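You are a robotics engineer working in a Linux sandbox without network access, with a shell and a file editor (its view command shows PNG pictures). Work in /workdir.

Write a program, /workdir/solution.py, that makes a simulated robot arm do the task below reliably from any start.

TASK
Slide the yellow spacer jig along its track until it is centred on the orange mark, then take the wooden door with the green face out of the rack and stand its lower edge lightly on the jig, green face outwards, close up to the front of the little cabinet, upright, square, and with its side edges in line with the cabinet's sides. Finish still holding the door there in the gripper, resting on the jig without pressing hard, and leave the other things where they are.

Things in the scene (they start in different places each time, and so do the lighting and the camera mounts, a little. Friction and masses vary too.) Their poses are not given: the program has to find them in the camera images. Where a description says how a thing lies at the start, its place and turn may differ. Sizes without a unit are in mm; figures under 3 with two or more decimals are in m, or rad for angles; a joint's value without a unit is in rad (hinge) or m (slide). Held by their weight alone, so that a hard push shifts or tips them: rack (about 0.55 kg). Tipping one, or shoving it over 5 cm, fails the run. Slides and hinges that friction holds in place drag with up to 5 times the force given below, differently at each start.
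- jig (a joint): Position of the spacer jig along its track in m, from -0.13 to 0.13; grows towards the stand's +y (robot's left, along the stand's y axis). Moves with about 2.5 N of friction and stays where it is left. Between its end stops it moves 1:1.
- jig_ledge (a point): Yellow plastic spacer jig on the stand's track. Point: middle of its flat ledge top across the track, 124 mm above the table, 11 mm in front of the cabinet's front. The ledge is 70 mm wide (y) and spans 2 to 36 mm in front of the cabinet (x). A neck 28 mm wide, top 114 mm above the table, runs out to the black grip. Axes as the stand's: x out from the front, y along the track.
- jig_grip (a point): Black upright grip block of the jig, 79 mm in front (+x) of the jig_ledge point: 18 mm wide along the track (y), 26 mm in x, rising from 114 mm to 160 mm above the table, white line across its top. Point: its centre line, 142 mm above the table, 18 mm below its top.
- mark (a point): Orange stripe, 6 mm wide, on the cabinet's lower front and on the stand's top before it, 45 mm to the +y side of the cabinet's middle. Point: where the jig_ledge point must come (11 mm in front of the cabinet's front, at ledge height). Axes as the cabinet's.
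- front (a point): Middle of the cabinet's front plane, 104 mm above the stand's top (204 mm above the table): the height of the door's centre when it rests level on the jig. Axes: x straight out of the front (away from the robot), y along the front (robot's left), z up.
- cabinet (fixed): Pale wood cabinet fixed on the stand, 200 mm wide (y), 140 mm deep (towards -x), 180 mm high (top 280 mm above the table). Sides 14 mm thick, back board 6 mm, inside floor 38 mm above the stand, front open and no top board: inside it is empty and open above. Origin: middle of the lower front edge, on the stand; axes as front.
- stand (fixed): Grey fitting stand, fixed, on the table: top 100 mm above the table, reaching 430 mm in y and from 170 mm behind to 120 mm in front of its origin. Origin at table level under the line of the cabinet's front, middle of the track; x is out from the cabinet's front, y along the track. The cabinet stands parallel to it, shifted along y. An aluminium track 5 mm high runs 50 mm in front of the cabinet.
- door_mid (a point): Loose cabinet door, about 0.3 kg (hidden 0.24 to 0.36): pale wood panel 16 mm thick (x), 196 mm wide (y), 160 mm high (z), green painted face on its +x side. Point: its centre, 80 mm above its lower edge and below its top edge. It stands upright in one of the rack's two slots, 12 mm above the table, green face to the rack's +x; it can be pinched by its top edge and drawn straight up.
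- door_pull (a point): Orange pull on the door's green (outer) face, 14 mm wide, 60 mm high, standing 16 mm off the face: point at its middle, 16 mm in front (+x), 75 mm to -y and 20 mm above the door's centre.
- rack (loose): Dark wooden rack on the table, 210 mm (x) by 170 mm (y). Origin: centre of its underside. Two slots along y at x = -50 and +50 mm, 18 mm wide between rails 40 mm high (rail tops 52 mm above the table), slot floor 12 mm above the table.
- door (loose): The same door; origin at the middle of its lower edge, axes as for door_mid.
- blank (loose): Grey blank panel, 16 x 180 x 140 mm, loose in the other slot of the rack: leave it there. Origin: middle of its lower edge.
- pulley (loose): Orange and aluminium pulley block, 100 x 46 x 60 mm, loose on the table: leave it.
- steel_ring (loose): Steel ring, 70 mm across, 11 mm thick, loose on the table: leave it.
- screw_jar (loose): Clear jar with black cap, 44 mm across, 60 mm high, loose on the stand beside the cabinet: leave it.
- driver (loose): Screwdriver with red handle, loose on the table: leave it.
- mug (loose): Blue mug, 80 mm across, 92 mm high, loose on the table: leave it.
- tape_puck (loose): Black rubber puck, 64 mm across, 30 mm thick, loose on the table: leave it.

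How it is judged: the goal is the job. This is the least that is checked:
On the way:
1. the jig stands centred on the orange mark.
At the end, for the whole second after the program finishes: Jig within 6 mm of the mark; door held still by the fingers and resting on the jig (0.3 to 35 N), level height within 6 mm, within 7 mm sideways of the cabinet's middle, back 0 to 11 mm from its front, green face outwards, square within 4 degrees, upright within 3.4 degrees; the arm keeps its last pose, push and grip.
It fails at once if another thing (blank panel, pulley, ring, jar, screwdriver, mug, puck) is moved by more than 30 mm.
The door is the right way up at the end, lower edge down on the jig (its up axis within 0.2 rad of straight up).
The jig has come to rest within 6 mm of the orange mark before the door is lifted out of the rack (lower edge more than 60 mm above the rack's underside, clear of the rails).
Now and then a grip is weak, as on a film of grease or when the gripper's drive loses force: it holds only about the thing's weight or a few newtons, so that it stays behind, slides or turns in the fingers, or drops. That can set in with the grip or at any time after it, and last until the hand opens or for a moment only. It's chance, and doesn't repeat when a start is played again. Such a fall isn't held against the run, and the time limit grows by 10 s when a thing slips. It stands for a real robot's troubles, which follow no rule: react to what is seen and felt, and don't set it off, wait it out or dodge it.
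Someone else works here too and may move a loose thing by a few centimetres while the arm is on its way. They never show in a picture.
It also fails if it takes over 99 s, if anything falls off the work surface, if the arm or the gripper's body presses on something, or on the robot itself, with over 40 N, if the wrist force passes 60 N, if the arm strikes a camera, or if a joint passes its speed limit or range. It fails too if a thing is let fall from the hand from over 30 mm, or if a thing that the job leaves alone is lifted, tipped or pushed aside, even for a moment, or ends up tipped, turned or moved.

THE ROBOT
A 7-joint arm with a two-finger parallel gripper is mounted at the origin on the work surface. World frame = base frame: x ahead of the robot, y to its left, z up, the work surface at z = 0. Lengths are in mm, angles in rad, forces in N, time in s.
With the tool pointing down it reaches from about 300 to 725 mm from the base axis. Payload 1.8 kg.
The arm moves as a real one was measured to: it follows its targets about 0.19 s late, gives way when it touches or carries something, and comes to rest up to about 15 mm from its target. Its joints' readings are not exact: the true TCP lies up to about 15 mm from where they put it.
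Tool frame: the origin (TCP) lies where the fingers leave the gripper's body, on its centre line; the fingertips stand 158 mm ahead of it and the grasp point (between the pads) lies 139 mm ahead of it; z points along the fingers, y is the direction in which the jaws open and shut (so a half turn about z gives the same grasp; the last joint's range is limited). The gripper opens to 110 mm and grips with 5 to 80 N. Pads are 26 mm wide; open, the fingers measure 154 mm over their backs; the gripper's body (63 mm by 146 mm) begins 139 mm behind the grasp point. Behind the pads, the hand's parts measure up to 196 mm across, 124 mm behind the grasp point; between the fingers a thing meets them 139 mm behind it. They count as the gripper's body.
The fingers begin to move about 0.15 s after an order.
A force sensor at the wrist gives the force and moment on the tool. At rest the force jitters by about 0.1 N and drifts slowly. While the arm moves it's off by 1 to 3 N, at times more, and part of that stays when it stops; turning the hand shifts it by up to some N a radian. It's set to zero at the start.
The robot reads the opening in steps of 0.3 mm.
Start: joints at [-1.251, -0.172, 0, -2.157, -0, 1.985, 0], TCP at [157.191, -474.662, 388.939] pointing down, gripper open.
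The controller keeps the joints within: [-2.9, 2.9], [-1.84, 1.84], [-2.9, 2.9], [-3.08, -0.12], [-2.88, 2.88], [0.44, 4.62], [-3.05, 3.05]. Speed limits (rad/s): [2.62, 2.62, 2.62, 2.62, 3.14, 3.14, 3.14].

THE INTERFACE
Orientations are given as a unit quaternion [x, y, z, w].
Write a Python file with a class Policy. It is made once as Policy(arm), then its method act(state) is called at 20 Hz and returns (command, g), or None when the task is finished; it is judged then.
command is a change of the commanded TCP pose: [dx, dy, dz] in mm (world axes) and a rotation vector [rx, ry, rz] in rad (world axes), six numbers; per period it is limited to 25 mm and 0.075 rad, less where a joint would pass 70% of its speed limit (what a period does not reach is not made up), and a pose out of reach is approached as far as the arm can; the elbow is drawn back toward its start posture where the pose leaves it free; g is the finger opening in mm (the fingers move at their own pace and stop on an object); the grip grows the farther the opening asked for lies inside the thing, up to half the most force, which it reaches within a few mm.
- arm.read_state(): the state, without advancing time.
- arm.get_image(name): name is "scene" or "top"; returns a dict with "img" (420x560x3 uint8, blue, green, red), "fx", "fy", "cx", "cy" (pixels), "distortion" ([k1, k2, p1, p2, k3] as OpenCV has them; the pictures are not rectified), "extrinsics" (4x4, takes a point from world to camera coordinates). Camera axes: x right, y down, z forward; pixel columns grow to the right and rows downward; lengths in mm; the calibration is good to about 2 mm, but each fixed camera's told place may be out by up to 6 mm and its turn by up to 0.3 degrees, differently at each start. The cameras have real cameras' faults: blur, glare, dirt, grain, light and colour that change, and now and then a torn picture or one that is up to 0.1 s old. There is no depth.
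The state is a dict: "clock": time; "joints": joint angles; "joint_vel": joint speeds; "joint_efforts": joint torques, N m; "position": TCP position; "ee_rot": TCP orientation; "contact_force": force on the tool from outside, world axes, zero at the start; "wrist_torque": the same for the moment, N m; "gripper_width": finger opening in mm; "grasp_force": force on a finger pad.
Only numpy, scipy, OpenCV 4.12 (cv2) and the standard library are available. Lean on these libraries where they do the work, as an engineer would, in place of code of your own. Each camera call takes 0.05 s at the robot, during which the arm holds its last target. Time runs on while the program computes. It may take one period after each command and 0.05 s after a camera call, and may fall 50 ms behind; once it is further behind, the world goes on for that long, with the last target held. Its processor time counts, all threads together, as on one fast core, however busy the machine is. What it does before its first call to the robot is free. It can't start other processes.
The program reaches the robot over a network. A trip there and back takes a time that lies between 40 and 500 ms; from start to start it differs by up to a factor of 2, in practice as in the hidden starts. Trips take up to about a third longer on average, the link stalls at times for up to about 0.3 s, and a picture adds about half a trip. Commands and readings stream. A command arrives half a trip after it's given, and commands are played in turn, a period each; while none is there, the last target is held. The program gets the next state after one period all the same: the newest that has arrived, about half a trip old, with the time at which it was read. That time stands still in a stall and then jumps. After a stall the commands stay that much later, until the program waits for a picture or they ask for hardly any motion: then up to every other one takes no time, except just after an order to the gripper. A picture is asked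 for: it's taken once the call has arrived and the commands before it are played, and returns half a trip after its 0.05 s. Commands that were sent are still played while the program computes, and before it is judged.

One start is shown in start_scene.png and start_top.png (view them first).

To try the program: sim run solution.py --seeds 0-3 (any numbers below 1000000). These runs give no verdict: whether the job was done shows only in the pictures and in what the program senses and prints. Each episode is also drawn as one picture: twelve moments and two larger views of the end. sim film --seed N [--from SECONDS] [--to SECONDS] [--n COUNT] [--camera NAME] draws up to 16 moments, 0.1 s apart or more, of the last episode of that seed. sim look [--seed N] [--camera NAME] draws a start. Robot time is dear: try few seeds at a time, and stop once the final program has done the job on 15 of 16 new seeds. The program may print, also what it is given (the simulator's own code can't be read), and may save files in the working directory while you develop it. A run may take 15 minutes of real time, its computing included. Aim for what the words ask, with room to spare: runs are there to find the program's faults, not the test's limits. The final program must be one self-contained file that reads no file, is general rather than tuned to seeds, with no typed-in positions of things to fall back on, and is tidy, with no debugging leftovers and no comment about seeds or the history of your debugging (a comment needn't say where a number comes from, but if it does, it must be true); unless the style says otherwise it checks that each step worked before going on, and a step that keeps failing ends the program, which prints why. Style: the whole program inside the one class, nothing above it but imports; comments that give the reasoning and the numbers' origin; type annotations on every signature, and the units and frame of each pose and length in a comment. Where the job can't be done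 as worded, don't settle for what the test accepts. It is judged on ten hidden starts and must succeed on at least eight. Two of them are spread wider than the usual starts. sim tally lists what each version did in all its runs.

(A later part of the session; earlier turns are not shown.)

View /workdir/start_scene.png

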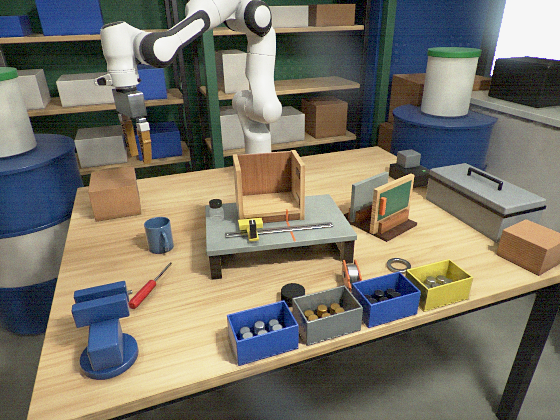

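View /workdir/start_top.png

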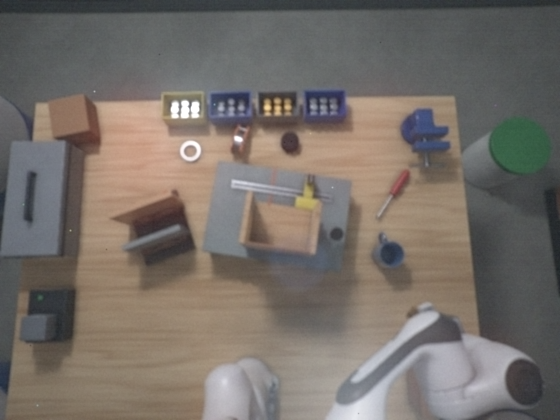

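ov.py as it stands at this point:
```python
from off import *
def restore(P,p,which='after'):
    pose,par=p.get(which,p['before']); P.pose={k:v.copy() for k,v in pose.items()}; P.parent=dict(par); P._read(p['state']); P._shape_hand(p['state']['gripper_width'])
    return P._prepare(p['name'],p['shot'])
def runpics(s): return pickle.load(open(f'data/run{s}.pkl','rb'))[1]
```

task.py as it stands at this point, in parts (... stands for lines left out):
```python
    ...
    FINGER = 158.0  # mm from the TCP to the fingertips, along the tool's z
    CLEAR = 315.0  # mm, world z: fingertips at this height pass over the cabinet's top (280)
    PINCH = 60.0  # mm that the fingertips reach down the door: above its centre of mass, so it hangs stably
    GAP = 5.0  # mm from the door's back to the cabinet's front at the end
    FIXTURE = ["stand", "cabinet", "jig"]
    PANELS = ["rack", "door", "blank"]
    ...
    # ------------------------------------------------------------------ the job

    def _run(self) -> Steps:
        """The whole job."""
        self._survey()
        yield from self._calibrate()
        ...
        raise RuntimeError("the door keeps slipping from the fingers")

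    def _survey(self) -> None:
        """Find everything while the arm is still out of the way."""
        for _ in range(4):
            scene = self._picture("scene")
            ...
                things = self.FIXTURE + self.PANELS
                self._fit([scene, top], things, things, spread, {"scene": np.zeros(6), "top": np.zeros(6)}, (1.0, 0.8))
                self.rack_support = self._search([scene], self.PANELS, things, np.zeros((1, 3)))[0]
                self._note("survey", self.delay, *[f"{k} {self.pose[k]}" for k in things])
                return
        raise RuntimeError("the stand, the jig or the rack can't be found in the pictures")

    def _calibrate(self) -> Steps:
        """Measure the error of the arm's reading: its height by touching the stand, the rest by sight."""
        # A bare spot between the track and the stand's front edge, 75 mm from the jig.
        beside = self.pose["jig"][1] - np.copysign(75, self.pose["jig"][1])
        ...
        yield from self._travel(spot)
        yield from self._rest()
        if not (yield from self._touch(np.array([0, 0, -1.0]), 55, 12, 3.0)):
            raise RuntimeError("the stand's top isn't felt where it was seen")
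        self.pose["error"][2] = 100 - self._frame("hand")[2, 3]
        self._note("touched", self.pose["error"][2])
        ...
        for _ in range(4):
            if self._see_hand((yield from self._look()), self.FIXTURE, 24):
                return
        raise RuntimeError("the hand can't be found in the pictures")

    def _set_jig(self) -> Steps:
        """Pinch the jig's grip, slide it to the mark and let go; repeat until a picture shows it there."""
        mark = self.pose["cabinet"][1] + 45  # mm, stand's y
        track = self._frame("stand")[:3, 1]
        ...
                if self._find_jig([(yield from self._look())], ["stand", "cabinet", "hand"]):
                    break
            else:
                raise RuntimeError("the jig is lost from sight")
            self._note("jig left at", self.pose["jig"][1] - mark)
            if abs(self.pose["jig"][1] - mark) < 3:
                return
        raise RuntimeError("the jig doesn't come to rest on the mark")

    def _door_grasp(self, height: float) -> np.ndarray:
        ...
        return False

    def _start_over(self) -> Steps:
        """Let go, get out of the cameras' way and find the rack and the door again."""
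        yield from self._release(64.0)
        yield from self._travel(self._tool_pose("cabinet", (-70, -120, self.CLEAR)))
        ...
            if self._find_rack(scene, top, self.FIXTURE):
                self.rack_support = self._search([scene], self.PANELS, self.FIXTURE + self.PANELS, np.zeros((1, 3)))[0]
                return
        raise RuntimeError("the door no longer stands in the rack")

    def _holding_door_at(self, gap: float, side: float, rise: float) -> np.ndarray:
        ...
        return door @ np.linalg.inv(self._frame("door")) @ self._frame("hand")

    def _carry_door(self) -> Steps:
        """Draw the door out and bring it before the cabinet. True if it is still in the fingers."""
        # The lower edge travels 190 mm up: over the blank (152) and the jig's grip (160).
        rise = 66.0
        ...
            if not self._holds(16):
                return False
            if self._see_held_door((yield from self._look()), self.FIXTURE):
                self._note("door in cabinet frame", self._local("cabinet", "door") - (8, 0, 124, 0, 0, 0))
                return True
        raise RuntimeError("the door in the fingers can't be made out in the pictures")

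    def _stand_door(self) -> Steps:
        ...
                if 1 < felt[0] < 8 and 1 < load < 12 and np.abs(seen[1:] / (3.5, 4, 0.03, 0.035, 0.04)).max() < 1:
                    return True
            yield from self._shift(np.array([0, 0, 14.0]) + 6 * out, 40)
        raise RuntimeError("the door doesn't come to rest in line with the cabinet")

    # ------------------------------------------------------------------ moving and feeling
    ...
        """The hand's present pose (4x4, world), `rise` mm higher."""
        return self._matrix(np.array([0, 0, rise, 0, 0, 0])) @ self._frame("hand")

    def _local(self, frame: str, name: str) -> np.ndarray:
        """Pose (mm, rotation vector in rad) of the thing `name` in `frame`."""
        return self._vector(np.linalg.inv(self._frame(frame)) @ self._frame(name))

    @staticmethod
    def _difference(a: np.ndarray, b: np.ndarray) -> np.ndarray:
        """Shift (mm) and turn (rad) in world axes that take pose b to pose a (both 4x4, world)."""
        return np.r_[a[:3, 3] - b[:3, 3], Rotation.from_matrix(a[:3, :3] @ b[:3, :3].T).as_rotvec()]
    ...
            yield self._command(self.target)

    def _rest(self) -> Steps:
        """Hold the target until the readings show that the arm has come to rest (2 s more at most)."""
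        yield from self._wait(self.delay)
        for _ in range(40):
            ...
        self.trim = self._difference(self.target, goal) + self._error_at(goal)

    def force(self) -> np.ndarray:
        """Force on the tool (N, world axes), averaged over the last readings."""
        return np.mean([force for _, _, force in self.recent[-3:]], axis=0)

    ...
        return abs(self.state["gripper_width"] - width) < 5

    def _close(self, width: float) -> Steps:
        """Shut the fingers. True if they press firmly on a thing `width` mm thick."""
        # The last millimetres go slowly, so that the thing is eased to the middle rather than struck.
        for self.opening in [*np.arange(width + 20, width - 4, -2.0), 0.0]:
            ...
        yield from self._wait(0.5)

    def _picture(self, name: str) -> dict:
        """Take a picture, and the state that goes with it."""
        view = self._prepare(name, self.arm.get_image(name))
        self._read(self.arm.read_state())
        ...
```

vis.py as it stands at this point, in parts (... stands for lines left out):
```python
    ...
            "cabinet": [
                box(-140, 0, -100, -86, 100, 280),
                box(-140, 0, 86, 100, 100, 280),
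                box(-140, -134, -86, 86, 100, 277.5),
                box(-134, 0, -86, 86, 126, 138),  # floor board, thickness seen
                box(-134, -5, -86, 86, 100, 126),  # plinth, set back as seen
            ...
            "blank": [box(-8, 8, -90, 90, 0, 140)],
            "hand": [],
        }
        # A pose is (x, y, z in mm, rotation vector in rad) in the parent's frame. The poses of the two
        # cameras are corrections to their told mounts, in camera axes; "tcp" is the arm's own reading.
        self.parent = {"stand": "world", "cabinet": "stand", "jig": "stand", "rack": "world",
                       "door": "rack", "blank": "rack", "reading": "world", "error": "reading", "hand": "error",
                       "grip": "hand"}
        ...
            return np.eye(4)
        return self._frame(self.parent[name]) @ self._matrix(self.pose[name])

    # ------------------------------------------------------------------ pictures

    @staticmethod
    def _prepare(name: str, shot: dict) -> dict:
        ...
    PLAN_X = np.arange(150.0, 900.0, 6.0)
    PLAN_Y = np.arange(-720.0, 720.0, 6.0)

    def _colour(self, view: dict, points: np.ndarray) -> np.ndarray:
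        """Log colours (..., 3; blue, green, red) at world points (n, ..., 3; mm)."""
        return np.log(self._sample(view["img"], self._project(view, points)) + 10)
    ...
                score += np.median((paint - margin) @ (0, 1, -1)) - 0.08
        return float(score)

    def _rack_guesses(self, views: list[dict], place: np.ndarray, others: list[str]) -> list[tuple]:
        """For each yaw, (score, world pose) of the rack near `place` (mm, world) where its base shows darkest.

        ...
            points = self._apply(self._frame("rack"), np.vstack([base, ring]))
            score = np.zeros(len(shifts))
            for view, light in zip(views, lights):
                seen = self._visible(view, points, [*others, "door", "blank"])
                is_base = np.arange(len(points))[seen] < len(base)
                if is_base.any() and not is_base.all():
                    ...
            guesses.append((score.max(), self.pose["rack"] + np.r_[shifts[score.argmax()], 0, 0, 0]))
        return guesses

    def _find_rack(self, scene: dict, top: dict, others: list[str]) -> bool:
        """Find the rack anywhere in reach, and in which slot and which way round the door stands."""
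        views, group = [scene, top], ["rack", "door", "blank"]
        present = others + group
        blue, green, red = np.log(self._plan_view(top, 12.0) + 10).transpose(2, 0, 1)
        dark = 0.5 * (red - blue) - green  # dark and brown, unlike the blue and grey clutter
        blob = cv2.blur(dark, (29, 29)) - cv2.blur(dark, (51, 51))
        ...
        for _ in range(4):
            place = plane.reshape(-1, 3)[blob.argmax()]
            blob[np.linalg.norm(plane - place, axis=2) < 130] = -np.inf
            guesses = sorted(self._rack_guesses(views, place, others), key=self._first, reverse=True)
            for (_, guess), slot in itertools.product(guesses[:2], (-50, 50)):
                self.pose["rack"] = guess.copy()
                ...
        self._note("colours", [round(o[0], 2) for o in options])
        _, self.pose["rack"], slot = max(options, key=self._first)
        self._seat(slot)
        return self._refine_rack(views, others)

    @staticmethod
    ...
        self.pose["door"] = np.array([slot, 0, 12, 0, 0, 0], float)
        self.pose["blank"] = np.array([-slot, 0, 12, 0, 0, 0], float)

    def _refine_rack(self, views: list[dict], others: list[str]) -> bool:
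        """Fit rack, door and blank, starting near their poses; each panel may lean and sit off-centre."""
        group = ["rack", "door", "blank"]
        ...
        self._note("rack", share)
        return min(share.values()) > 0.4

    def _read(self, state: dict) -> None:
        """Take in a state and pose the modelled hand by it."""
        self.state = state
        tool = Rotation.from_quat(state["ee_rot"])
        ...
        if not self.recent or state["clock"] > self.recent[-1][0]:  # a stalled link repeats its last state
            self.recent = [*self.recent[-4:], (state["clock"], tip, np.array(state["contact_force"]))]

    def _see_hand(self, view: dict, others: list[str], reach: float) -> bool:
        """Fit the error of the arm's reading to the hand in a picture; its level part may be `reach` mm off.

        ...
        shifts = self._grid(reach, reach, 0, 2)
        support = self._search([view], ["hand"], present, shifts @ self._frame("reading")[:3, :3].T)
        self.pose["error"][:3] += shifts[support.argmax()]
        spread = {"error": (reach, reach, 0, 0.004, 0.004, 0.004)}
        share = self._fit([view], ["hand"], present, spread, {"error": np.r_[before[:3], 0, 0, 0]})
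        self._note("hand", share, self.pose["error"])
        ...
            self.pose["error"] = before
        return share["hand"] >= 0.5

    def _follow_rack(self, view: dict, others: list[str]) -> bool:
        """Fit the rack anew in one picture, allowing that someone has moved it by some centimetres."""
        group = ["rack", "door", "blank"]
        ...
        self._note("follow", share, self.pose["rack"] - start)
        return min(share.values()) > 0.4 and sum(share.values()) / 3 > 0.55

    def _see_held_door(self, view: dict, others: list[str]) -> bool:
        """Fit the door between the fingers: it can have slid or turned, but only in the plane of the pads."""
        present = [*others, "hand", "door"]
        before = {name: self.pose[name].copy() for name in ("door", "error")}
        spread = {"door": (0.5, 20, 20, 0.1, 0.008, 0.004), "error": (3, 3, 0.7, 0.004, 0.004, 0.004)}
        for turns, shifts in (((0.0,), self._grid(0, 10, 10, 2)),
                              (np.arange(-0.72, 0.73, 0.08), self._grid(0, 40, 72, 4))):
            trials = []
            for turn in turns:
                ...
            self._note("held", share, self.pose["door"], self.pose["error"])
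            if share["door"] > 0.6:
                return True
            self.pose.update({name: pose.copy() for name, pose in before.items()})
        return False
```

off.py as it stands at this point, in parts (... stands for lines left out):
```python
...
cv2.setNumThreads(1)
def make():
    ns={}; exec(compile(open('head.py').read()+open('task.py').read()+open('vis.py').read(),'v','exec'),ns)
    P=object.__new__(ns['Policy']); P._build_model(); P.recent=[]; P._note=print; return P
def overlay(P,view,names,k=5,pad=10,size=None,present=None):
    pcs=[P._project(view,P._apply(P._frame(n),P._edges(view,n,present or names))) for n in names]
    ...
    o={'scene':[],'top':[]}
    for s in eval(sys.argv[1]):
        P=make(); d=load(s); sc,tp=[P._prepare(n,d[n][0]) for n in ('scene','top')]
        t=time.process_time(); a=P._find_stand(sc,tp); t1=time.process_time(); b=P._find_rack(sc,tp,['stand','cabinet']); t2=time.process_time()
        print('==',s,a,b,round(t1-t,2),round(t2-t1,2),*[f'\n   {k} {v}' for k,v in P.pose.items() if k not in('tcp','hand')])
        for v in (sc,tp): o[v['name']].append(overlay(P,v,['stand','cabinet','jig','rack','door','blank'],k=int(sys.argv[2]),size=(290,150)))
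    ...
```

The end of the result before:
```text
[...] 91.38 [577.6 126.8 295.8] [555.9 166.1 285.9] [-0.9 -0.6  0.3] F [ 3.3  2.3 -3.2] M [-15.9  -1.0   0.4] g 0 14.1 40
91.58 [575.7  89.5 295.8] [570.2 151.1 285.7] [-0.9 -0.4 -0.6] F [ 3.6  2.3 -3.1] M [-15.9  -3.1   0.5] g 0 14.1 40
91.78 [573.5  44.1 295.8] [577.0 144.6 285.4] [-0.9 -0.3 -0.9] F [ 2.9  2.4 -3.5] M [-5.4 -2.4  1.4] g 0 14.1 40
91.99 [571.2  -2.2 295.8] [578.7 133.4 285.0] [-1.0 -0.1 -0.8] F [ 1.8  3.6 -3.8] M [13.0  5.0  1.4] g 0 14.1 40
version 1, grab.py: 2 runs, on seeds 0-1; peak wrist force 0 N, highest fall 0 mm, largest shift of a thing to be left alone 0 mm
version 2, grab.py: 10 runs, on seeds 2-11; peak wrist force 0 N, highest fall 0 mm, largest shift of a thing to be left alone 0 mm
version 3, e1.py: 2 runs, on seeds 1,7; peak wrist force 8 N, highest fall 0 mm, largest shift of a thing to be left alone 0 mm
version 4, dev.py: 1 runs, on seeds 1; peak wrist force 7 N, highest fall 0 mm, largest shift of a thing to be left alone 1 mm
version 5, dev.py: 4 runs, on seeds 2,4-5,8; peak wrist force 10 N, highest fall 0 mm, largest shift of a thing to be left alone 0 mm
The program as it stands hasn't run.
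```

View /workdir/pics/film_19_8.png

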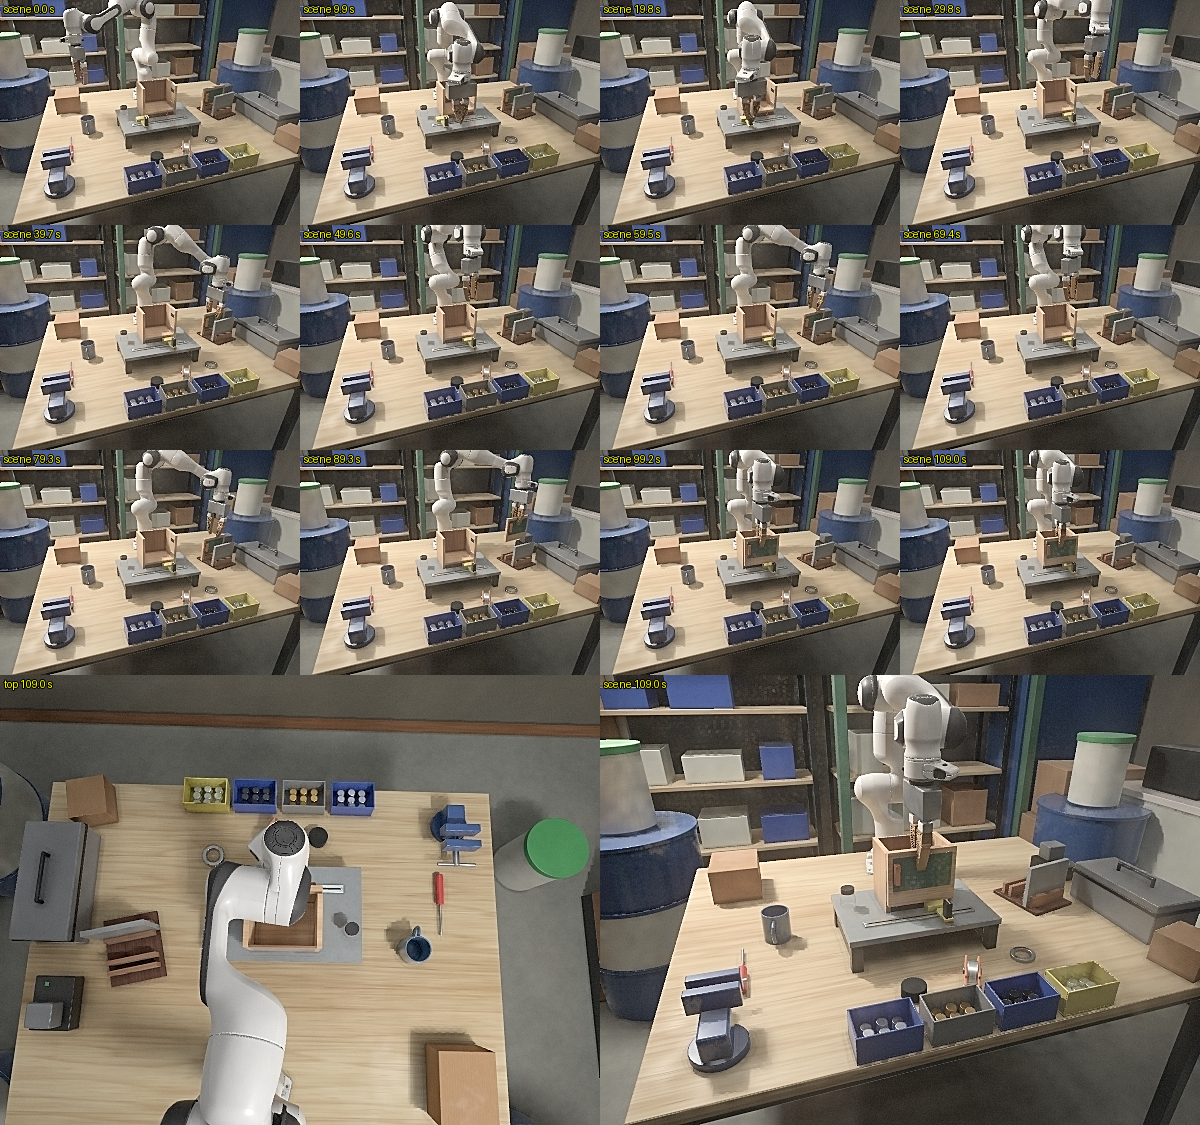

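```bash
cd /workdir; cat > head.py <<'E'
import itertools
from typing import Any, Generator, Iterable

import cv2
import numpy as np
from scipy.spatial.transform import Rotation


class Policy:
    """Slides the spacer jig to its mark, then stands the door on it before the cabinet.

    Seeing: every thing is modelled as a few boxes, whose edges are fitted to those in the pictures. The
    hand is fitted in the same way, which gives the error of the arm's own reading of its position.
    Moving: the job is one generator that yields a command each period. The arm is soft and stops
    millimetres short, so fine moves are made from rest, by what a picture or the reading shows is lacking.

    Lengths are in mm, angles in rad, forces in N, times in s. A "hand pose" is a 4x4 transform in the
    world frame, with the tool's axes and its origin between the fingertips.
    """

E
cat > task.py <<'E'
    Steps = Generator[tuple[np.ndarray, float], None, Any]  # a routine that yields one (command, g) a period

    PERIOD = 0.05  # s
    FINGER = 158.0  # mm from the TCP to the fingertips, along the tool's z
    CLEAR = 315.0  # mm, world z: fingertips at this height pass over the cabinet's top (280)
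    PINCH = 80.0  # mm that the fingertips reach down the door: it hangs stably and has room to slide
    GAP = 4.5  # mm from the door's back to the cabinet's front at the end; clear of it, and over the ledge
    FIRM = 36.0  # N on a pad: a sound grip reads 40
    MOUNT = (3, 3, 3, 0.0025, 0.0025, 0.0025)  # a camera's likely error (mm, rad): half its 6 mm and 0.3 degrees
    PLAN_X = np.arange(150.0, 900.0, 6.0)  # mm, world: the table ahead of the robot, to beyond its reach
    PLAN_Y = np.arange(-720.0, 720.0, 6.0)
    FIXTURE = ["stand", "cabinet", "jig"]
    PANELS = ["rack", "door", "blank"]

    def __init__(self, arm: Any) -> None:
        self.arm = arm
        self._build_model()
        self.recent: list[tuple] = []  # the last few (time in s, fingertips in mm, force in N), world frame
        self._read(arm.read_state())
        self.target = self._frame("hand")  # the commanded hand pose
        self.opening = 110.0  # mm, as ordered
        self.delay = 0.7  # s from a command until its effect is read; measured with the first pictures
        self.held_for = 0.0  # s that the target has stood still
        self.steps = self._run()

    def act(self, state: dict) -> tuple[np.ndarray, float] | None:
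        """Give the next command (mm, rad; world axes) and opening (mm), or None when done or stuck."""
        self._read(state)
        try:
            return next(self.steps, None)
        except RuntimeError as reason:
            self._say(f"giving up: {reason}")
            return None

    def _say(self, text: str) -> None:
        """Print a message with the time."""
        print(f"{self.state['clock']:.1f} s: {text}")

    # ------------------------------------------------------------------ the job

    def _run(self) -> Steps:
        """The whole job."""
        self._survey()
        yield from self._calibrate()
        yield from self._set_jig()
        for _ in range(3):
            if (yield from self._reach_door()) and (yield from self._take_door()):
                if (yield from self._carry_door()) and (yield from self._stand_door()):
                    return
                self._say("the door has left the fingers")
            yield from self._start_over()
        raise RuntimeError("the door can't be brought from the rack")

    def _survey(self) -> None:
        """Find everything while the arm is still out of the way."""
        for _ in range(5):
            scene = self._picture("scene")
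            asked = self.state["clock"]
            top = self._picture("top")
            # A picture takes a trip and a half; the answer to a command takes a trip and the arm's lag.
            self.delay = float(np.clip((self.state["clock"] - asked) / 1.5 + 0.25, 0.4, 0.85))
            if self._find_stand(scene, top) and self._find_rack(scene, top):
                # With all the things in one fit, the cameras agree at the rack as well as at the stand.
                level, slide = (20, 20, 0, 0, 0, 0.1), (0, 20, 0, 0, 0, 0)
                spread = {"stand": level, "rack": level, "cabinet": slide, "jig": slide, "door": slide,
                          "blank": slide, "scene": self.MOUNT, "top": self.MOUNT}
                things = self.FIXTURE + self.PANELS
                self._fit([scene, top], things, things, spread, {"scene": np.zeros(6), "top": np.zeros(6)}, (1.0, 0.8))
                self._note("survey", self.delay, *[f"{k} {self.pose[k]}" for k in things])
                return
        raise RuntimeError("the stand, the jig or the rack can't be found in the pictures")

    def _calibrate(self) -> Steps:
        """Measure the error of the arm's reading: its height by touching the stand, the rest by sight."""
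        # A bare spot between the track and the stand's front edge, 75 mm from the jig (stand frame). The
        # fingertips stop 28 mm above it, since the reading and the resting place may both be out.
        beside = self.pose["jig"][1] - np.copysign(75, self.pose["jig"][1])
        self.opening = 0.0
        yield from self._travel(self._hand_pose("stand", (96, beside, 128)))
        yield from self._rest()
        # At 16 mm/s the delay lets the target run on about 11 mm, some 14 N on this arm.
        if not (yield from self._touch(55, 16, 3.0)):
            raise RuntimeError("the stand's top isn't felt where it was seen")
        self.pose["error"][2] = 100 - self._frame("hand")[2, 3]
        self._note("touched", self.pose["error"][2])
        yield from self._glide(self._hand_pose("stand", (96, beside, 185)), 250)
        self.opening = 60.0
        yield from self._glide(self._hand_pose("jig", (90, 0, 185)), 250)
        for _ in range(4):
            if self._see_hand((yield from self._look()), self.FIXTURE, 24):
                return
        raise RuntimeError("the hand can't be found in the pictures")

    def _set_jig(self) -> Steps:
        """Pinch the jig's grip, slide it to the mark and let go; repeat until a picture shows it there."""
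        mark = self.pose["cabinet"][1] + 45  # mm along the stand's y
        others = ["stand", "cabinet", "hand"]
        for _ in range(4):
            if abs(self.pose["jig"][1] - mark) > 15 or self.target[2, 3] > 200:
                yield from self._glide(self._hand_pose("jig", (90, 0, 185)), 200)
            # Fingertips 30 mm down the grip block, which leaves them 16 mm above the jig's neck.
            yield from self._glide(self._hand_pose("jig", (90, 0, 130)), 80)
            if (yield from self._close(18)):
                yield from self._glide(self._hand_pose("stand", (90, mark, 130)), 85)
                # Friction leaves the soft arm 1 to 2 cm short; pictures of the jig say how much.
                for _ in range(5):
                    view = yield from self._look()
                    self.pose["jig"][1] = self._local("stand", "hand")[1]
                    if not self._holds(18) or not self._refine_jig([view], others):
                        break
                    miss = mark - self.pose["jig"][1]
                    self._note("jig miss", miss, "hand-jig", self._local("jig", "hand")[:3], self._force(), self.state["grasp_force"])
                    if abs(miss) < 1.5:
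                        break
                    yield from self._shift(miss * self._frame("stand")[:3, 1], 35)
            # Take the spring out of the arm first, or it would follow the opening fingers with a push.
            yield from self._glide(self._frame("hand"), 80)
            yield from self._open(60)
            yield from self._shift((0, 0, 90), 200)
            for _ in range(3):
                if self._find_jig([(yield from self._look())], others):
                    break
            else:
                raise RuntimeError("the jig is lost from sight")
            self._say(f"jig {self.pose['jig'][1] - mark:+.1f} mm from the mark")
            if abs(self.pose["jig"][1] - mark) < 3:
                return
        raise RuntimeError("the jig doesn't come to rest on the mark")

    def _over_door(self, height: float) -> np.ndarray:
        """Hand pose over the middle of the door in the rack, fingertips `height` mm above its top edge."""
        door = self._frame("door")
        top = self._apply(door, np.array([0, 0, 160.0]))
        # Of the two like grasps, take the one that turns the last joint least, here and at the cabinet.
        options = []
        for turn in (np.pi / 2, -np.pi / 2):
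            pose = self._hand_pose("world", top + (0, 0, height), np.arctan2(door[1, 0], door[0, 0]) + turn)
            options.append((max(abs(self._twist(p)) for p in (pose, self._hand_pose("cabinet", (0, 0, 0), turn))), pose))
        return min(options, key=self._first)[1]

    def _look_at_rack(self) -> Steps:
        """With the hand at the rack, find both anew: the rack is loose. False if it can't be made out."""
        for _ in range(2):
            view = yield from self._look()
            if self._follow_rack(view):
                self._see_hand(view, self.FIXTURE + self.PANELS, 8)
                return True
        return False

    def _reach_door(self) -> Steps:
        """Bring the open fingers down on both sides of the door. False if it isn't where expected."""
        self.opening = 64.0  # 24 mm to each face; the fingers' backs stay over 20 mm from the blank
        yield from self._travel(self._over_door(30))
        for _ in range(4):
            if not (yield from self._look_at_rack()):
                return False
            if np.linalg.norm(self._off(self._over_door(30))[:2]) < 15:
                break
            yield from self._nudge(self._over_door(30), 120)
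        else:
            return False
        yield from self._nudge(self._over_door(14), 80)
        # Slowly until the fingertips are past the top edge: a contact is felt only after the delay.
        if not (yield from self._shift((0, 0, -30), 30, limit=7)):
            return False
        yield from self._shift((0, 0, 16 - self.PINCH), 80)
        return True

    def _take_door(self) -> Steps:
        """Pinch the door and raise it partway in its slot, until it comes along in a firm grip."""
        for _ in range(5):
            if not (yield from self._look_at_rack()):
                return False
            # The slot has little play, so the fingers must be centred or they would shove the rack.
            yield from self._settle(self._over_door(-self.PINCH), 2.5, 2)
            if (yield from self._close(16)):
                seated = self.pose["door"].copy()
                self._attach_door()
                taken = self.pose["door"].copy()
                yield from self._shift((0, 0, 32), 45)  # the rails are 40 mm high, so a slip here is harmless
                seen = (yield from self._look_at_door(["rack", "blank"]))
                if seen and self._firm(16) and not self._slid(taken):
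                    return True
                # Set it down before letting go; the arm's friction swallows about 8 mm on reversing.
                yield from self._shift((0, 0, -np.clip(self._frame("door")[2, 3] - 12, 0, 24) - 8), 45)
                self.parent["door"], self.pose["door"] = "rack", seated
            self._say("the grip on the door isn't sound, gripping again")
            yield from self._open(50)
        return False

    def _attach_door(self) -> None:
        """Hang the modelled door on the hand, in the frame "grip": the door's axes, at the fingertips."""
        door = self._frame("door")
        side = np.sign(door[:3, 0] @ self._frame("hand")[:3, 1])
        self.pose["grip"] = np.r_[0, 0, 0, Rotation.from_matrix([[0, side, 0], [side, 0, 0], [0, 0, -1]]).as_rotvec()]
        # The pads centre the door and lay it flat; only its place and turn in their plane remain.
        self.pose["door"] = self._local("grip", "door") * (0, 1, 1, 1, 0, 0)
        self.parent["door"] = "grip"

    def _slid(self, before: np.ndarray) -> bool:
        """Whether the door has left its pose `before` (mm, rad; grip frame) by more than the pictures' noise."""
        change = np.abs(self.pose["door"] - before)
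        return bool(change[1] > 12 or change[2] > 7 or change[3] > 0.07)

    def _look_at_door(self, others: Iterable[str] = ()) -> Steps:
        """Update the held door's pose from a picture. False if it isn't in the fingers or can't be made out."""
        for _ in range(3):
            view = yield from self._look()
            if not self._holds(16):
                return False
            if self._see_held_door(view, [*self.FIXTURE, *others]):
                self._note("door in cabinet frame", self._door_misplacement(), self.state["grasp_force"])
                return True
        return False

    def _start_over(self) -> Steps:
        """Let go, get out of the cameras' way and find the rack and the door again."""
        if self._holds(16) and self.parent["door"] == "grip":
            raise RuntimeError("the door in the fingers can't be made out in the pictures")
        yield from self._open(64)
        yield from self._travel(self._hand_pose("cabinet", (-40, -120, self.CLEAR)))
        for _ in range(3):
            if self._find_rack((yield from self._look()), self._picture("top")):
                return
        raise RuntimeError("the door no longer stands in the rack")

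    def _holding_door_at(self, gap: float, side: float, rise: float) -> np.ndarray:
        """Hand pose that holds the door upright and square before the cabinet.

        The door's back is `gap` from the front, its middle `side` to the cabinet's +y and its lower edge
        `rise` above the jig's ledge (all mm, cabinet frame).
        """
        door = self._frame("cabinet") @ self._matrix(np.array([gap + 8, side, 124 + rise, 0, 0, 0]))
        return door @ np.linalg.inv(self._frame("door")) @ self._frame("hand")

    def _door_misplacement(self) -> np.ndarray:
        """The door's gap and side at its centre, its least rise above the ledge (mm) and its turn (rad); cabinet frame."""
        door = self._local("cabinet", "door")
        centre = self._apply(self._matrix(door), np.array([0, 0, 80.0]))
        ledge = np.array([10, 80]) - door[1]  # the ledge's ends, along the door's lower edge
        return np.r_[centre[0] - 8, centre[1], (door[2] + ledge * np.tan(door[3])).min() - 124, door[3:]]

    def _carry_door(self) -> Steps:
        """Draw the door out and bring it before the cabinet. True if it is still in the fingers."""
        yield from self._shift((0, 0, 26), 50)  # gently, until it is clear of the rails
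        yield from self._shift((0, 0, 160), 150)  # its lower edge ends about 70 mm above the blank
        # It comes in from the rack's side, so that it has finished turning before it nears the cabinet,
        # then passes between the cabinet's front and the jig's grip, higher than the grip's top.
        side = np.copysign(225, self._local("cabinet", "rack")[1])
        for goal in (self._holding_door_at(36, side, 85), self._holding_door_at(28, 0, 48)):
            if not self._holds(16):
                return False
            yield from self._glide(goal, 170)
        return self._holds(16)

    def _stand_door(self) -> Steps:
        """Line the door up by sight and lower it until the jig bears it. False if it is lost."""
        for _ in range(5):
            # A first picture brings it close, a second one into line; the last move is inwards and down,
            # like the one before it, so that the arm's friction doesn't reverse.
            for gap, rise in ((self.GAP + 5, 16), (self.GAP + 0.5, 6)):
                before = self.pose["door"].copy()
                if not (yield from self._look_at_door()):
                    return False
                if self._slid(before) or not self._firm(16):
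                    yield from self._grip_again()
                    break
                yield from self._settle(self._holding_door_at(gap, 0, rise), 1.8, 1 if rise > 10 else 3)
            else:
                if (yield from self._lower_door()):
                    return True
        raise RuntimeError("the door doesn't come to rest in line with the cabinet")

    def _lower_door(self) -> Steps:
        """Lower the door on to the jig. True if it then stands well within the limits; else it is lifted again."""
        yield from self._rest()
        free, before = self._force(), self.pose["door"].copy()
        # With the delay this ends at about 3 N, the door's own weight.
        touched = yield from self._touch(22, 4.5, 1.5)
        if not (yield from self._look_at_door()):
            return False
        load, rise = (self._force() - free)[2], self._door_misplacement()[2]
        if touched and abs(rise) < 4:
            # The camera judges distance worst. The ledge's height is known, so the door really lies where
            # its line of sight meets that height.
            sight = self._frame("door")[:3, 3] - self.eye
            self.pose["error"][:3] -= self._frame("reading")[:3, :3].T @ sight * rise / sight[2]
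            gap, side, _, roll, lean, turn = self._door_misplacement()
            self._note("final", rise, self._door_misplacement(), load)
            if 1.5 < gap < 8.5 and abs(side) < 4 and np.hypot(roll, lean) < 0.035 and abs(turn) < 0.04 and 1 < load < 12:
                self._say(f"done: door {gap:.1f} mm from the front, {side:+.1f} mm sideways, tilted "
                          f"{np.degrees(np.hypot(roll, lean)):.1f} and turned {np.degrees(turn):+.1f} degrees, "
                          f"{load:.1f} N on the jig, grip {self.state['grasp_force']:.0f} N")
                return True
        if self._slid(before) or not self._firm(16):
            yield from self._grip_again()
        else:
            self._say("the door doesn't stand right, placing it again")
            yield from self._shift(self._frame("cabinet")[:3, :3] @ (8, 0, 26), 60)
        return False

    def _grip_again(self) -> Steps:
        """Renew a failing grip: stand the door on the jig, loosen the fingers around it, pinch and lift it."""
        self._say("the grip on the door is failing, gripping again on the jig")
        if self._door_misplacement()[2] > 3:
            # Only with its middle over the ledge (45 mm to the side) will it stand by itself.
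            yield from self._nudge(self._holding_door_at(11, 45, 10), 70)
            yield from self._rest()
            yield from self._touch(24, 10, 1.5)
            yield from self._rest()
        for _ in range(3):
            # The door stays where it stands, caged 5 mm to each side, while the hand takes its proper depth.
            door = self._frame("door")
            top = self._apply(door, np.array([0, 0, 160.0]))
            goal = self._hand_pose("cabinet", (0, 0, 0), np.copysign(np.pi / 2, self._frame("hand")[:3, 1] @ door[:3, 0]))
            goal[:3, 3] = top - (0, 0, self.PINCH)
            yield from self._open(26)
            yield from self._nudge(goal, 70)
            yield from self._rest()
            self.parent["door"], self.pose["door"] = "world", self._vector(door)
            firm = yield from self._close(16)
            self._attach_door()
            if firm:
                yield from self._shift(self._frame("cabinet")[:3, :3] @ (3, 0, 36), 60)
                yield from self._look_at_door()
                return
        raise RuntimeError("the fingers get no firm grip on the door")

    # ------------------------------------------------------------------ moving and feeling

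    def _read(self, state: dict) -> None:
        """Take in a state and pose the modelled hand by it."""
        self.state = state
        tool = Rotation.from_quat(state["ee_rot"])
        tip = state["position"] + tool.apply((0, 0, self.FINGER))
        bearing = Rotation.from_rotvec((0, 0, np.arctan2(tip[1], tip[0])))
        self.pose["reading"] = np.r_[tip, bearing.as_rotvec()]
        self.pose["hand"] = np.r_[0, 0, 0, (bearing.inv() * tool).as_rotvec()]
        if not self.recent or state["clock"] > self.recent[-1][0]:  # a stalled link repeats its last state
            self.recent = [*self.recent[-4:], (state["clock"], tip, np.array(state["contact_force"]))]

    def _force(self) -> np.ndarray:
        """Force on the tool (N, world axes), averaged over the last readings."""
        return np.mean([force for _, _, force in self.recent[-3:]], axis=0)

    def _hand_pose(self, frame: str, point: Iterable[float], yaw: float = 0.0) -> np.ndarray:
        """Hand pose pointing down, with the fingertips at `point` (mm) and its x axis at `yaw` (rad) in `frame`."""
        return self._frame(frame) @ self._matrix(np.r_[point, 0, 0, yaw]) @ np.diag([1.0, -1, -1, 1])

    @staticmethod
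    def _difference(a: np.ndarray, b: np.ndarray) -> np.ndarray:
        """Shift (mm) and turn (rad), in world axes, that take hand pose b to hand pose a."""
        return np.r_[a[:3, 3] - b[:3, 3], Rotation.from_matrix(a[:3, :3] @ b[:3, :3].T).as_rotvec()]

    def _moved(self, pose: np.ndarray, change: np.ndarray) -> np.ndarray:
        """A hand pose shifted (mm) and turned about its fingertips (rad), in world axes."""
        result = self._matrix(change)
        result[:3, :3] = result[:3, :3] @ pose[:3, :3]
        result[:3, 3] += pose[:3, 3]
        return result

    def _off(self, goal: np.ndarray) -> np.ndarray:
        """What the hand still lacks (mm, rad; world axes) of a hand pose."""
        return self._difference(goal, self._frame("hand"))

    @staticmethod
    def _twist(pose: np.ndarray) -> float:
        """Yaw (rad) of a hand pose from its bearing at the base: minus the last joint's angle, near enough."""
        return float(np.angle(complex(*pose[:2, 0]) / complex(*pose[:2, 3])))

    def _command(self, target: np.ndarray) -> tuple[np.ndarray, float]:
        """The command (mm, rad; world axes) that takes the target to a hand pose, and the opening (mm)."""
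        change = self._difference(target, self.target)
        change[:3] -= self.FINGER * (target[:3, 2] - self.target[:3, 2])
        self.held_for = self.held_for + self.PERIOD if target is self.target else 0.0
        self.target = target
        return change, self.opening

    def _hold(self, seconds: float) -> Steps:
        """Hold the target until it has stood still for `seconds`."""
        while self.held_for < seconds:
            yield self._command(self.target)

    def _rest(self) -> Steps:
        """Hold the target until the readings show that the arm has come to rest (2 s more at most)."""
        yield from self._hold(self.delay)
        for _ in range(40):
            (then, first, _), (now, last, _) = self.recent[0], self.recent[-1]
            if np.linalg.norm(last - first) <= 2.5 * (now - then):  # mm/s
                return
            yield self._command(self.target)

    def _sweep(self, end: np.ndarray, speed: float, limit: float = np.inf) -> Steps:
        """Move the target smoothly to the hand pose `end`, at a mean `speed` (mm/s).

        Returns False, having gone back to the start, if the force changes by more than `limit` N.
        """
        start, free = self.target, self._force()
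        # The turn about the vertical goes the way that keeps the last joint inside its range.
        bearing = np.angle(complex(*end[:2, 3]) / complex(*start[:2, 3]))
        yaw = np.array([0, 0, 0, 0, 0, self._twist(end) - self._twist(start) + bearing])
        change = self._difference(self._moved(end, -yaw), start)
        length, angle = np.linalg.norm(change[:3]), abs(yaw[5]) + np.linalg.norm(change[3:])
        # A smoothstep peaks at 1.5 times its mean speed, so 0.85 rad/s stays inside the command's limit,
        # and at an acceleration of 6 length / time^2, kept to 1.5 m/s^2.
        count = int(max(length / speed, angle / 0.85, np.sqrt(6 * length / 1500)) / self.PERIOD) + 1
        for i in range(1, count + 1):
            if np.linalg.norm(self._force() - free) > limit:
                yield from self._sweep(start, 150)
                return False
            share = (i / count) ** 2 * (3 - 2 * i / count)
            yield self._command(self._moved(self._moved(start, share * change), share * yaw))
        return True

    def _glide(self, goal: np.ndarray, speed: float) -> Steps:
        """Send the hand straight to a hand pose at `speed` mm/s, allowing for the reading's error."""
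        # That error comes from the joints, so it swings round with the base joint.
        bearing = Rotation.from_rotvec((0, 0, np.arctan2(goal[1, 3], goal[0, 3])))
        yield from self._sweep(self._moved(goal, -bearing.apply(self.pose["error"].reshape(2, 3)).ravel()), speed)

    def _nudge(self, goal: np.ndarray, speed: float) -> Steps:
        """From rest, move at `speed` mm/s by what is lacking of a hand pose; this also makes up for sag."""
        yield from self._sweep(self._moved(self.target, self._off(goal)), speed)

    def _shift(self, shift: Iterable[float], speed: float, limit: float = np.inf) -> Steps:
        """Move the target by `shift` (mm, world); otherwise as _sweep."""
        return (yield from self._sweep(self._moved(self.target, np.r_[shift, 0, 0, 0]), speed, limit))

    def _travel(self, goal: np.ndarray) -> Steps:
        """Take the empty hand to a hand pose: up, over everything, and down."""
        yield from self._shift((0, 0, max(self.CLEAR - self.target[2, 3], 0)), 250)
        yield from self._glide(self._moved(goal, np.array([0, 0, self.CLEAR - goal[2, 3], 0, 0, 0])), 300)
        yield from self._glide(goal, 200)

    def _settle(self, goal: np.ndarray, tolerance: float, tries: int) -> Steps:
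        """Nudge up to `tries` times, until within `tolerance` mm (and as many half degrees) of a hand pose."""
        for _ in range(tries):
            yield from self._rest()
            off = self._off(goal)
            self._note("  settle", off)
            if np.linalg.norm(off[:3]) < tolerance and np.linalg.norm(off[3:]) < np.radians(tolerance / 2):
                return
            yield from self._nudge(goal, 70)

    def _touch(self, reach: float, speed: float, threshold: float) -> Steps:
        """From rest, creep down at `speed` mm/s. True once `threshold` N push back within `reach` mm."""
        free = self._force()  # the sensor drifts and shifts, so only its change counts
        step = np.array([0, 0, -speed * self.PERIOD, 0, 0, 0])
        for _ in range(int(reach / (speed * self.PERIOD))):
            if (self._force() - free)[2] > threshold:
                return True
            yield self._command(self._moved(self.target, step))
        return False

    def _holds(self, width: float) -> bool:
        """Whether the fingers are shut on a thing `width` mm thick (the pads give 2 mm)."""
        return abs(self.state["gripper_width"] - width) < 5

    def _firm(self, width: float) -> bool:
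        """Whether they also press on it with the full force."""
        return self._holds(width) and self.state["grasp_force"] > self.FIRM

    def _close(self, width: float) -> Steps:
        """Shut the fingers. True if they press firmly on a thing `width` mm thick."""
        # The last 20 mm go slowly, so that the thing is eased to the middle rather than struck.
        for opening in [*np.arange(min(width + 20, self.opening), width - 4, -2.0), 0.0]:
            self.opening = float(opening)
            yield self._command(self.target)
        for _ in range(int((self.delay + 0.8) / self.PERIOD)):  # with time for a stall of the link
            if self._firm(width):
                break
            yield self._command(self.target)
        self._note("closed", self.state["gripper_width"], self.state["grasp_force"], self._force())
        return self._firm(width)

    def _open(self, opening: float) -> Steps:
        """Let the arm catch up with its target, then open the fingers to `opening` mm."""
        yield from self._hold(0.15)
        self.opening = float(opening)
        yield from self._hold(self.held_for + 0.4)

    def _picture(self, name: str) -> dict:
        """Take a picture, and the state that goes with it."""
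        view = self._prepare(name, self.arm.get_image(name))
        self.recent = []  # older readings are from before the commands were all played
        self._read(self.arm.read_state())
        self.held_for += self.delay
        self._shape_hand(self.state["gripper_width"])
        return view

    def _look(self) -> Steps:
        """A scene picture with the arm at rest. The call waits for the commands, but not for the arm's lag."""
        yield from self._hold(0.45)
        view = self._picture("scene")
        self.eye = np.linalg.inv(self._extrinsics(view))[:3, 3]
        return view

E
python3 - <<'E'
import re
s=open('vis.py').read()
a=s.index("    def _read("); b=s.index("    def _see_hand"); s=s[:a]+s[b:]
a=s.index("    MOUNT ="); b=s.index("    def _colour("); s=s[:a]+s[b:]
s=s.replace('''    # ------------------------------------------------------------------ pictures
''','''    def _local(self, frame: str, name: str) -> np.ndarray:
        """Pose (mm, rotation vector in rad) of the thing `name` in `frame`."""
        return self._vector(np.linalg.inv(self._frame(frame)) @ self._frame(name))

    # ------------------------------------------------------------------ fitting the model to pictures
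''')
s=s.replace('''        # A pose is (x, y, z in mm, rotation vector in rad) in the parent's frame. The poses of the two
        # cameras are corrections to their told mounts, in camera axes; "tcp" is the arm's own reading.
''','''        # A pose is (x, y, z in mm, rotation vector in rad) in the parent's frame. "reading" lies where the
        # arm says its fingertips are, x pointing away from the base; "error" leads on to where they really
        # are. The poses of the two cameras are corrections to their told mounts, in camera axes.
''')
s=s.replace("box(-140, -134, -86, 86, 100, 277.5),","box(-140, -134, -86, 86, 100, 277.5),  # back board, height seen")
s=s.replace("def _rack_guesses(self, views: list[dict], place: np.ndarray, others: list[str])","def _rack_guesses(self, views: list[dict], place: np.ndarray)").replace('[*others, "door", "blank"]','[*self.FIXTURE, "door", "blank"]')
s=s.replace("def _find_rack(self, scene: dict, top: dict, others: list[str])","def _find_rack(self, scene: dict, top: dict)").replace('''        views, group = [scene, top], ["rack", "door", "blank"]
        present = others + group
''','''        views, group, present = [scene, top], self.PANELS, self.FIXTURE + self.PANELS
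''').replace("self._rack_guesses(views, place, others)","self._rack_guesses(views, place)").replace("        return self._refine_rack(views, others)","        return self._refine_rack(views, present) > 0.55")
a=s.index("    def _refine_rack"); b=s.index("    def _see_hand")
s=s[:a]+'''    def _refine_rack(self, views: list[dict], present: list[str]) -> float:
        """Fit rack, door and blank from near their poses. Returns their share of edges found, 0 if one is missing."""
        level = (20, 20, 0, 0, 0, 0.2)
        self._fit(views, self.PANELS, present, {"rack": level}, reaches=(2, 1.5))
        for name in ("door", "blank"):  # each may sit anywhere along its slot
            self._snap(views, [name], present, self._grid(0, 42, 0, 1.5))
        panel = (0.5, 20, 0, 0, 0.02, 0.005)  # and lean: 1 mm of play to each side, between rails 40 mm high
        upright = {name: np.r_[np.copysign(50, self.pose[name][0]), self.pose[name][1], 12, 0, 0, 0]
                   for name in ("door", "blank")}
        share = self._fit(views, self.PANELS, present, {"rack": level, "door": panel, "blank": panel}, upright)
        self._note("rack", share, self.pose["rack"], self.pose["door"])
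        return sum(share.values()) / 3 if share["door"] > 0.5 and min(share.values()) > 0.3 else 0.0

    def _follow_rack(self, view: dict) -> bool:
        """Fit the rack anew in one picture, allowing that someone has moved it by some centimetres."""
        present = [*self.FIXTURE, *self.PANELS, "hand"]
        before = self._poses(self.PANELS)
        trials = [(self._refine_rack([view], present), self._poses(self.PANELS))]
        if trials[0][0] < 0.68:  # a true fit finds 0.7 to 0.85 of the edges
            guesses = []
            for turn in np.arange(-0.3, 0.31, 0.1):
                self._restore(before)
                self.pose["rack"][5] += turn
                guesses.append((self._snap([view], self.PANELS, present, self._grid(70, 70, 0, 5)), self._poses(self.PANELS)))
            for _, poses in sorted(guesses, key=self._first)[-2:]:
                self._restore(poses)
                trials.append((self._refine_rack([view], present), self._poses(self.PANELS)))
        share, poses = max(trials, key=self._first)
        self._restore(poses if share > 0.6 else before)
        moved = np.linalg.norm(self.pose["rack"][:2] - before["rack"][:2])
        if moved > 8:
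            self._say(f"the rack has moved by {moved:.0f} mm")
        return share > 0.6

    def _poses(self, names: Iterable[str]) -> dict[str, np.ndarray]:
        """Copies of some things' poses (mm, rad; each in its parent's frame)."""
        return {name: self.pose[name].copy() for name in names}

    def _restore(self, poses: dict[str, np.ndarray]) -> None:
        """Go back to poses kept by _poses."""
        self.pose.update({name: pose.copy() for name, pose in poses.items()})

'''+s[b:]
a=s.index("    def _follow_rack(self, view: dict, others"); b=s.index("    def _see_held_door"); s=s[:a]+s[b:]
s=s.replace('before = {name: self.pose[name].copy() for name in ("door", "error")}','before = self._poses(("door", "error"))').replace("self.pose.update({name: pose.copy() for name, pose in before.items()})","self._restore(before)")
s=s.replace("0.004, 0.004, 0.004)","0.008, 0.008, 0.008)").replace("self._grid(0, 40, 72, 4)","self._grid(0, 36, 44, 4) - (0, 0, 32)")
open('vis.py','w').write(s)
s=open('off.py').read().replace(",['stand','cabinet'])",")").replace("P._note=print;","P._note=print; P._say=print;");open('off.py','w').write(s)
E
cat > tfollow.py <<'E'
from ov import *
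rng=np.random.default_rng(0)
for s in eval(sys.argv[1]):
    pics=runpics(s); P=make(); P._note=P._say=lambda *a:None
    ps=[p for p in pics if p['after'][1]['door']=='rack' and p['state']['position'][1]>100][:2]
    for p in ps:
        out=[];T=0
        for k in range(8):
            v=restore(P,p); true=P._frame('door'); a=rng.uniform(0,7); r=rng.uniform(8,55)
            P.pose['rack']+=(r*np.cos(a),r*np.sin(a),0,0,0,rng.uniform(-.25,.25)*(k%2)); t=time.process_time(); ok=P._follow_rack(v); T=max(T,time.process_time()-t)
            out.append(('%.1f'%np.linalg.norm((P._frame('door')-true)[:3]@[0,0,120,1])) if ok else 'F')
        print(s,out,round(T,2))
E
python3 tfollow.py "(1,2,4,5,8)"
```

```text
1 ['0.3', '0.3', '0.3', '0.3', '0.3', '0.3', '0.3', '0.3'] 0.55
1 ['0.2', '0.2', '0.4', '0.2', '0.2', '0.2', '0.3', '0.4'] 0.49
2 ['1.0', '1.0', '1.0', '1.0', '1.0', '1.0', '1.0', '1.0'] 0.69
2 ['1.1', '1.0', '1.0', '1.0', '1.0', '1.0', '1.0', '1.0'] 0.63
4 ['1.7', '1.6', '1.7', '1.7', '1.7', '1.7', '1.7', '1.7'] 0.69
4 ['1.2', '1.0', '1.4', '1.0', '1.0', '1.0', '1.0', '1.0'] 0.64
5 ['1.9', '1.8', '1.8', '2.2', '1.9', '1.9', '1.9', '1.8'] 0.61
5 ['1.5', '1.5', '1.5', '1.5', '1.5', '1.5', '1.5', '1.5'] 0.59
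8 ['0.3', '0.4', '0.4', '0.4', '0.4', '0.4', '2.1', '0.4'] 0.63
8 ['0.4', '0.4', '0.5', '0.4', '0.8', '0.4', '0.3', '0.4'] 0.63
```

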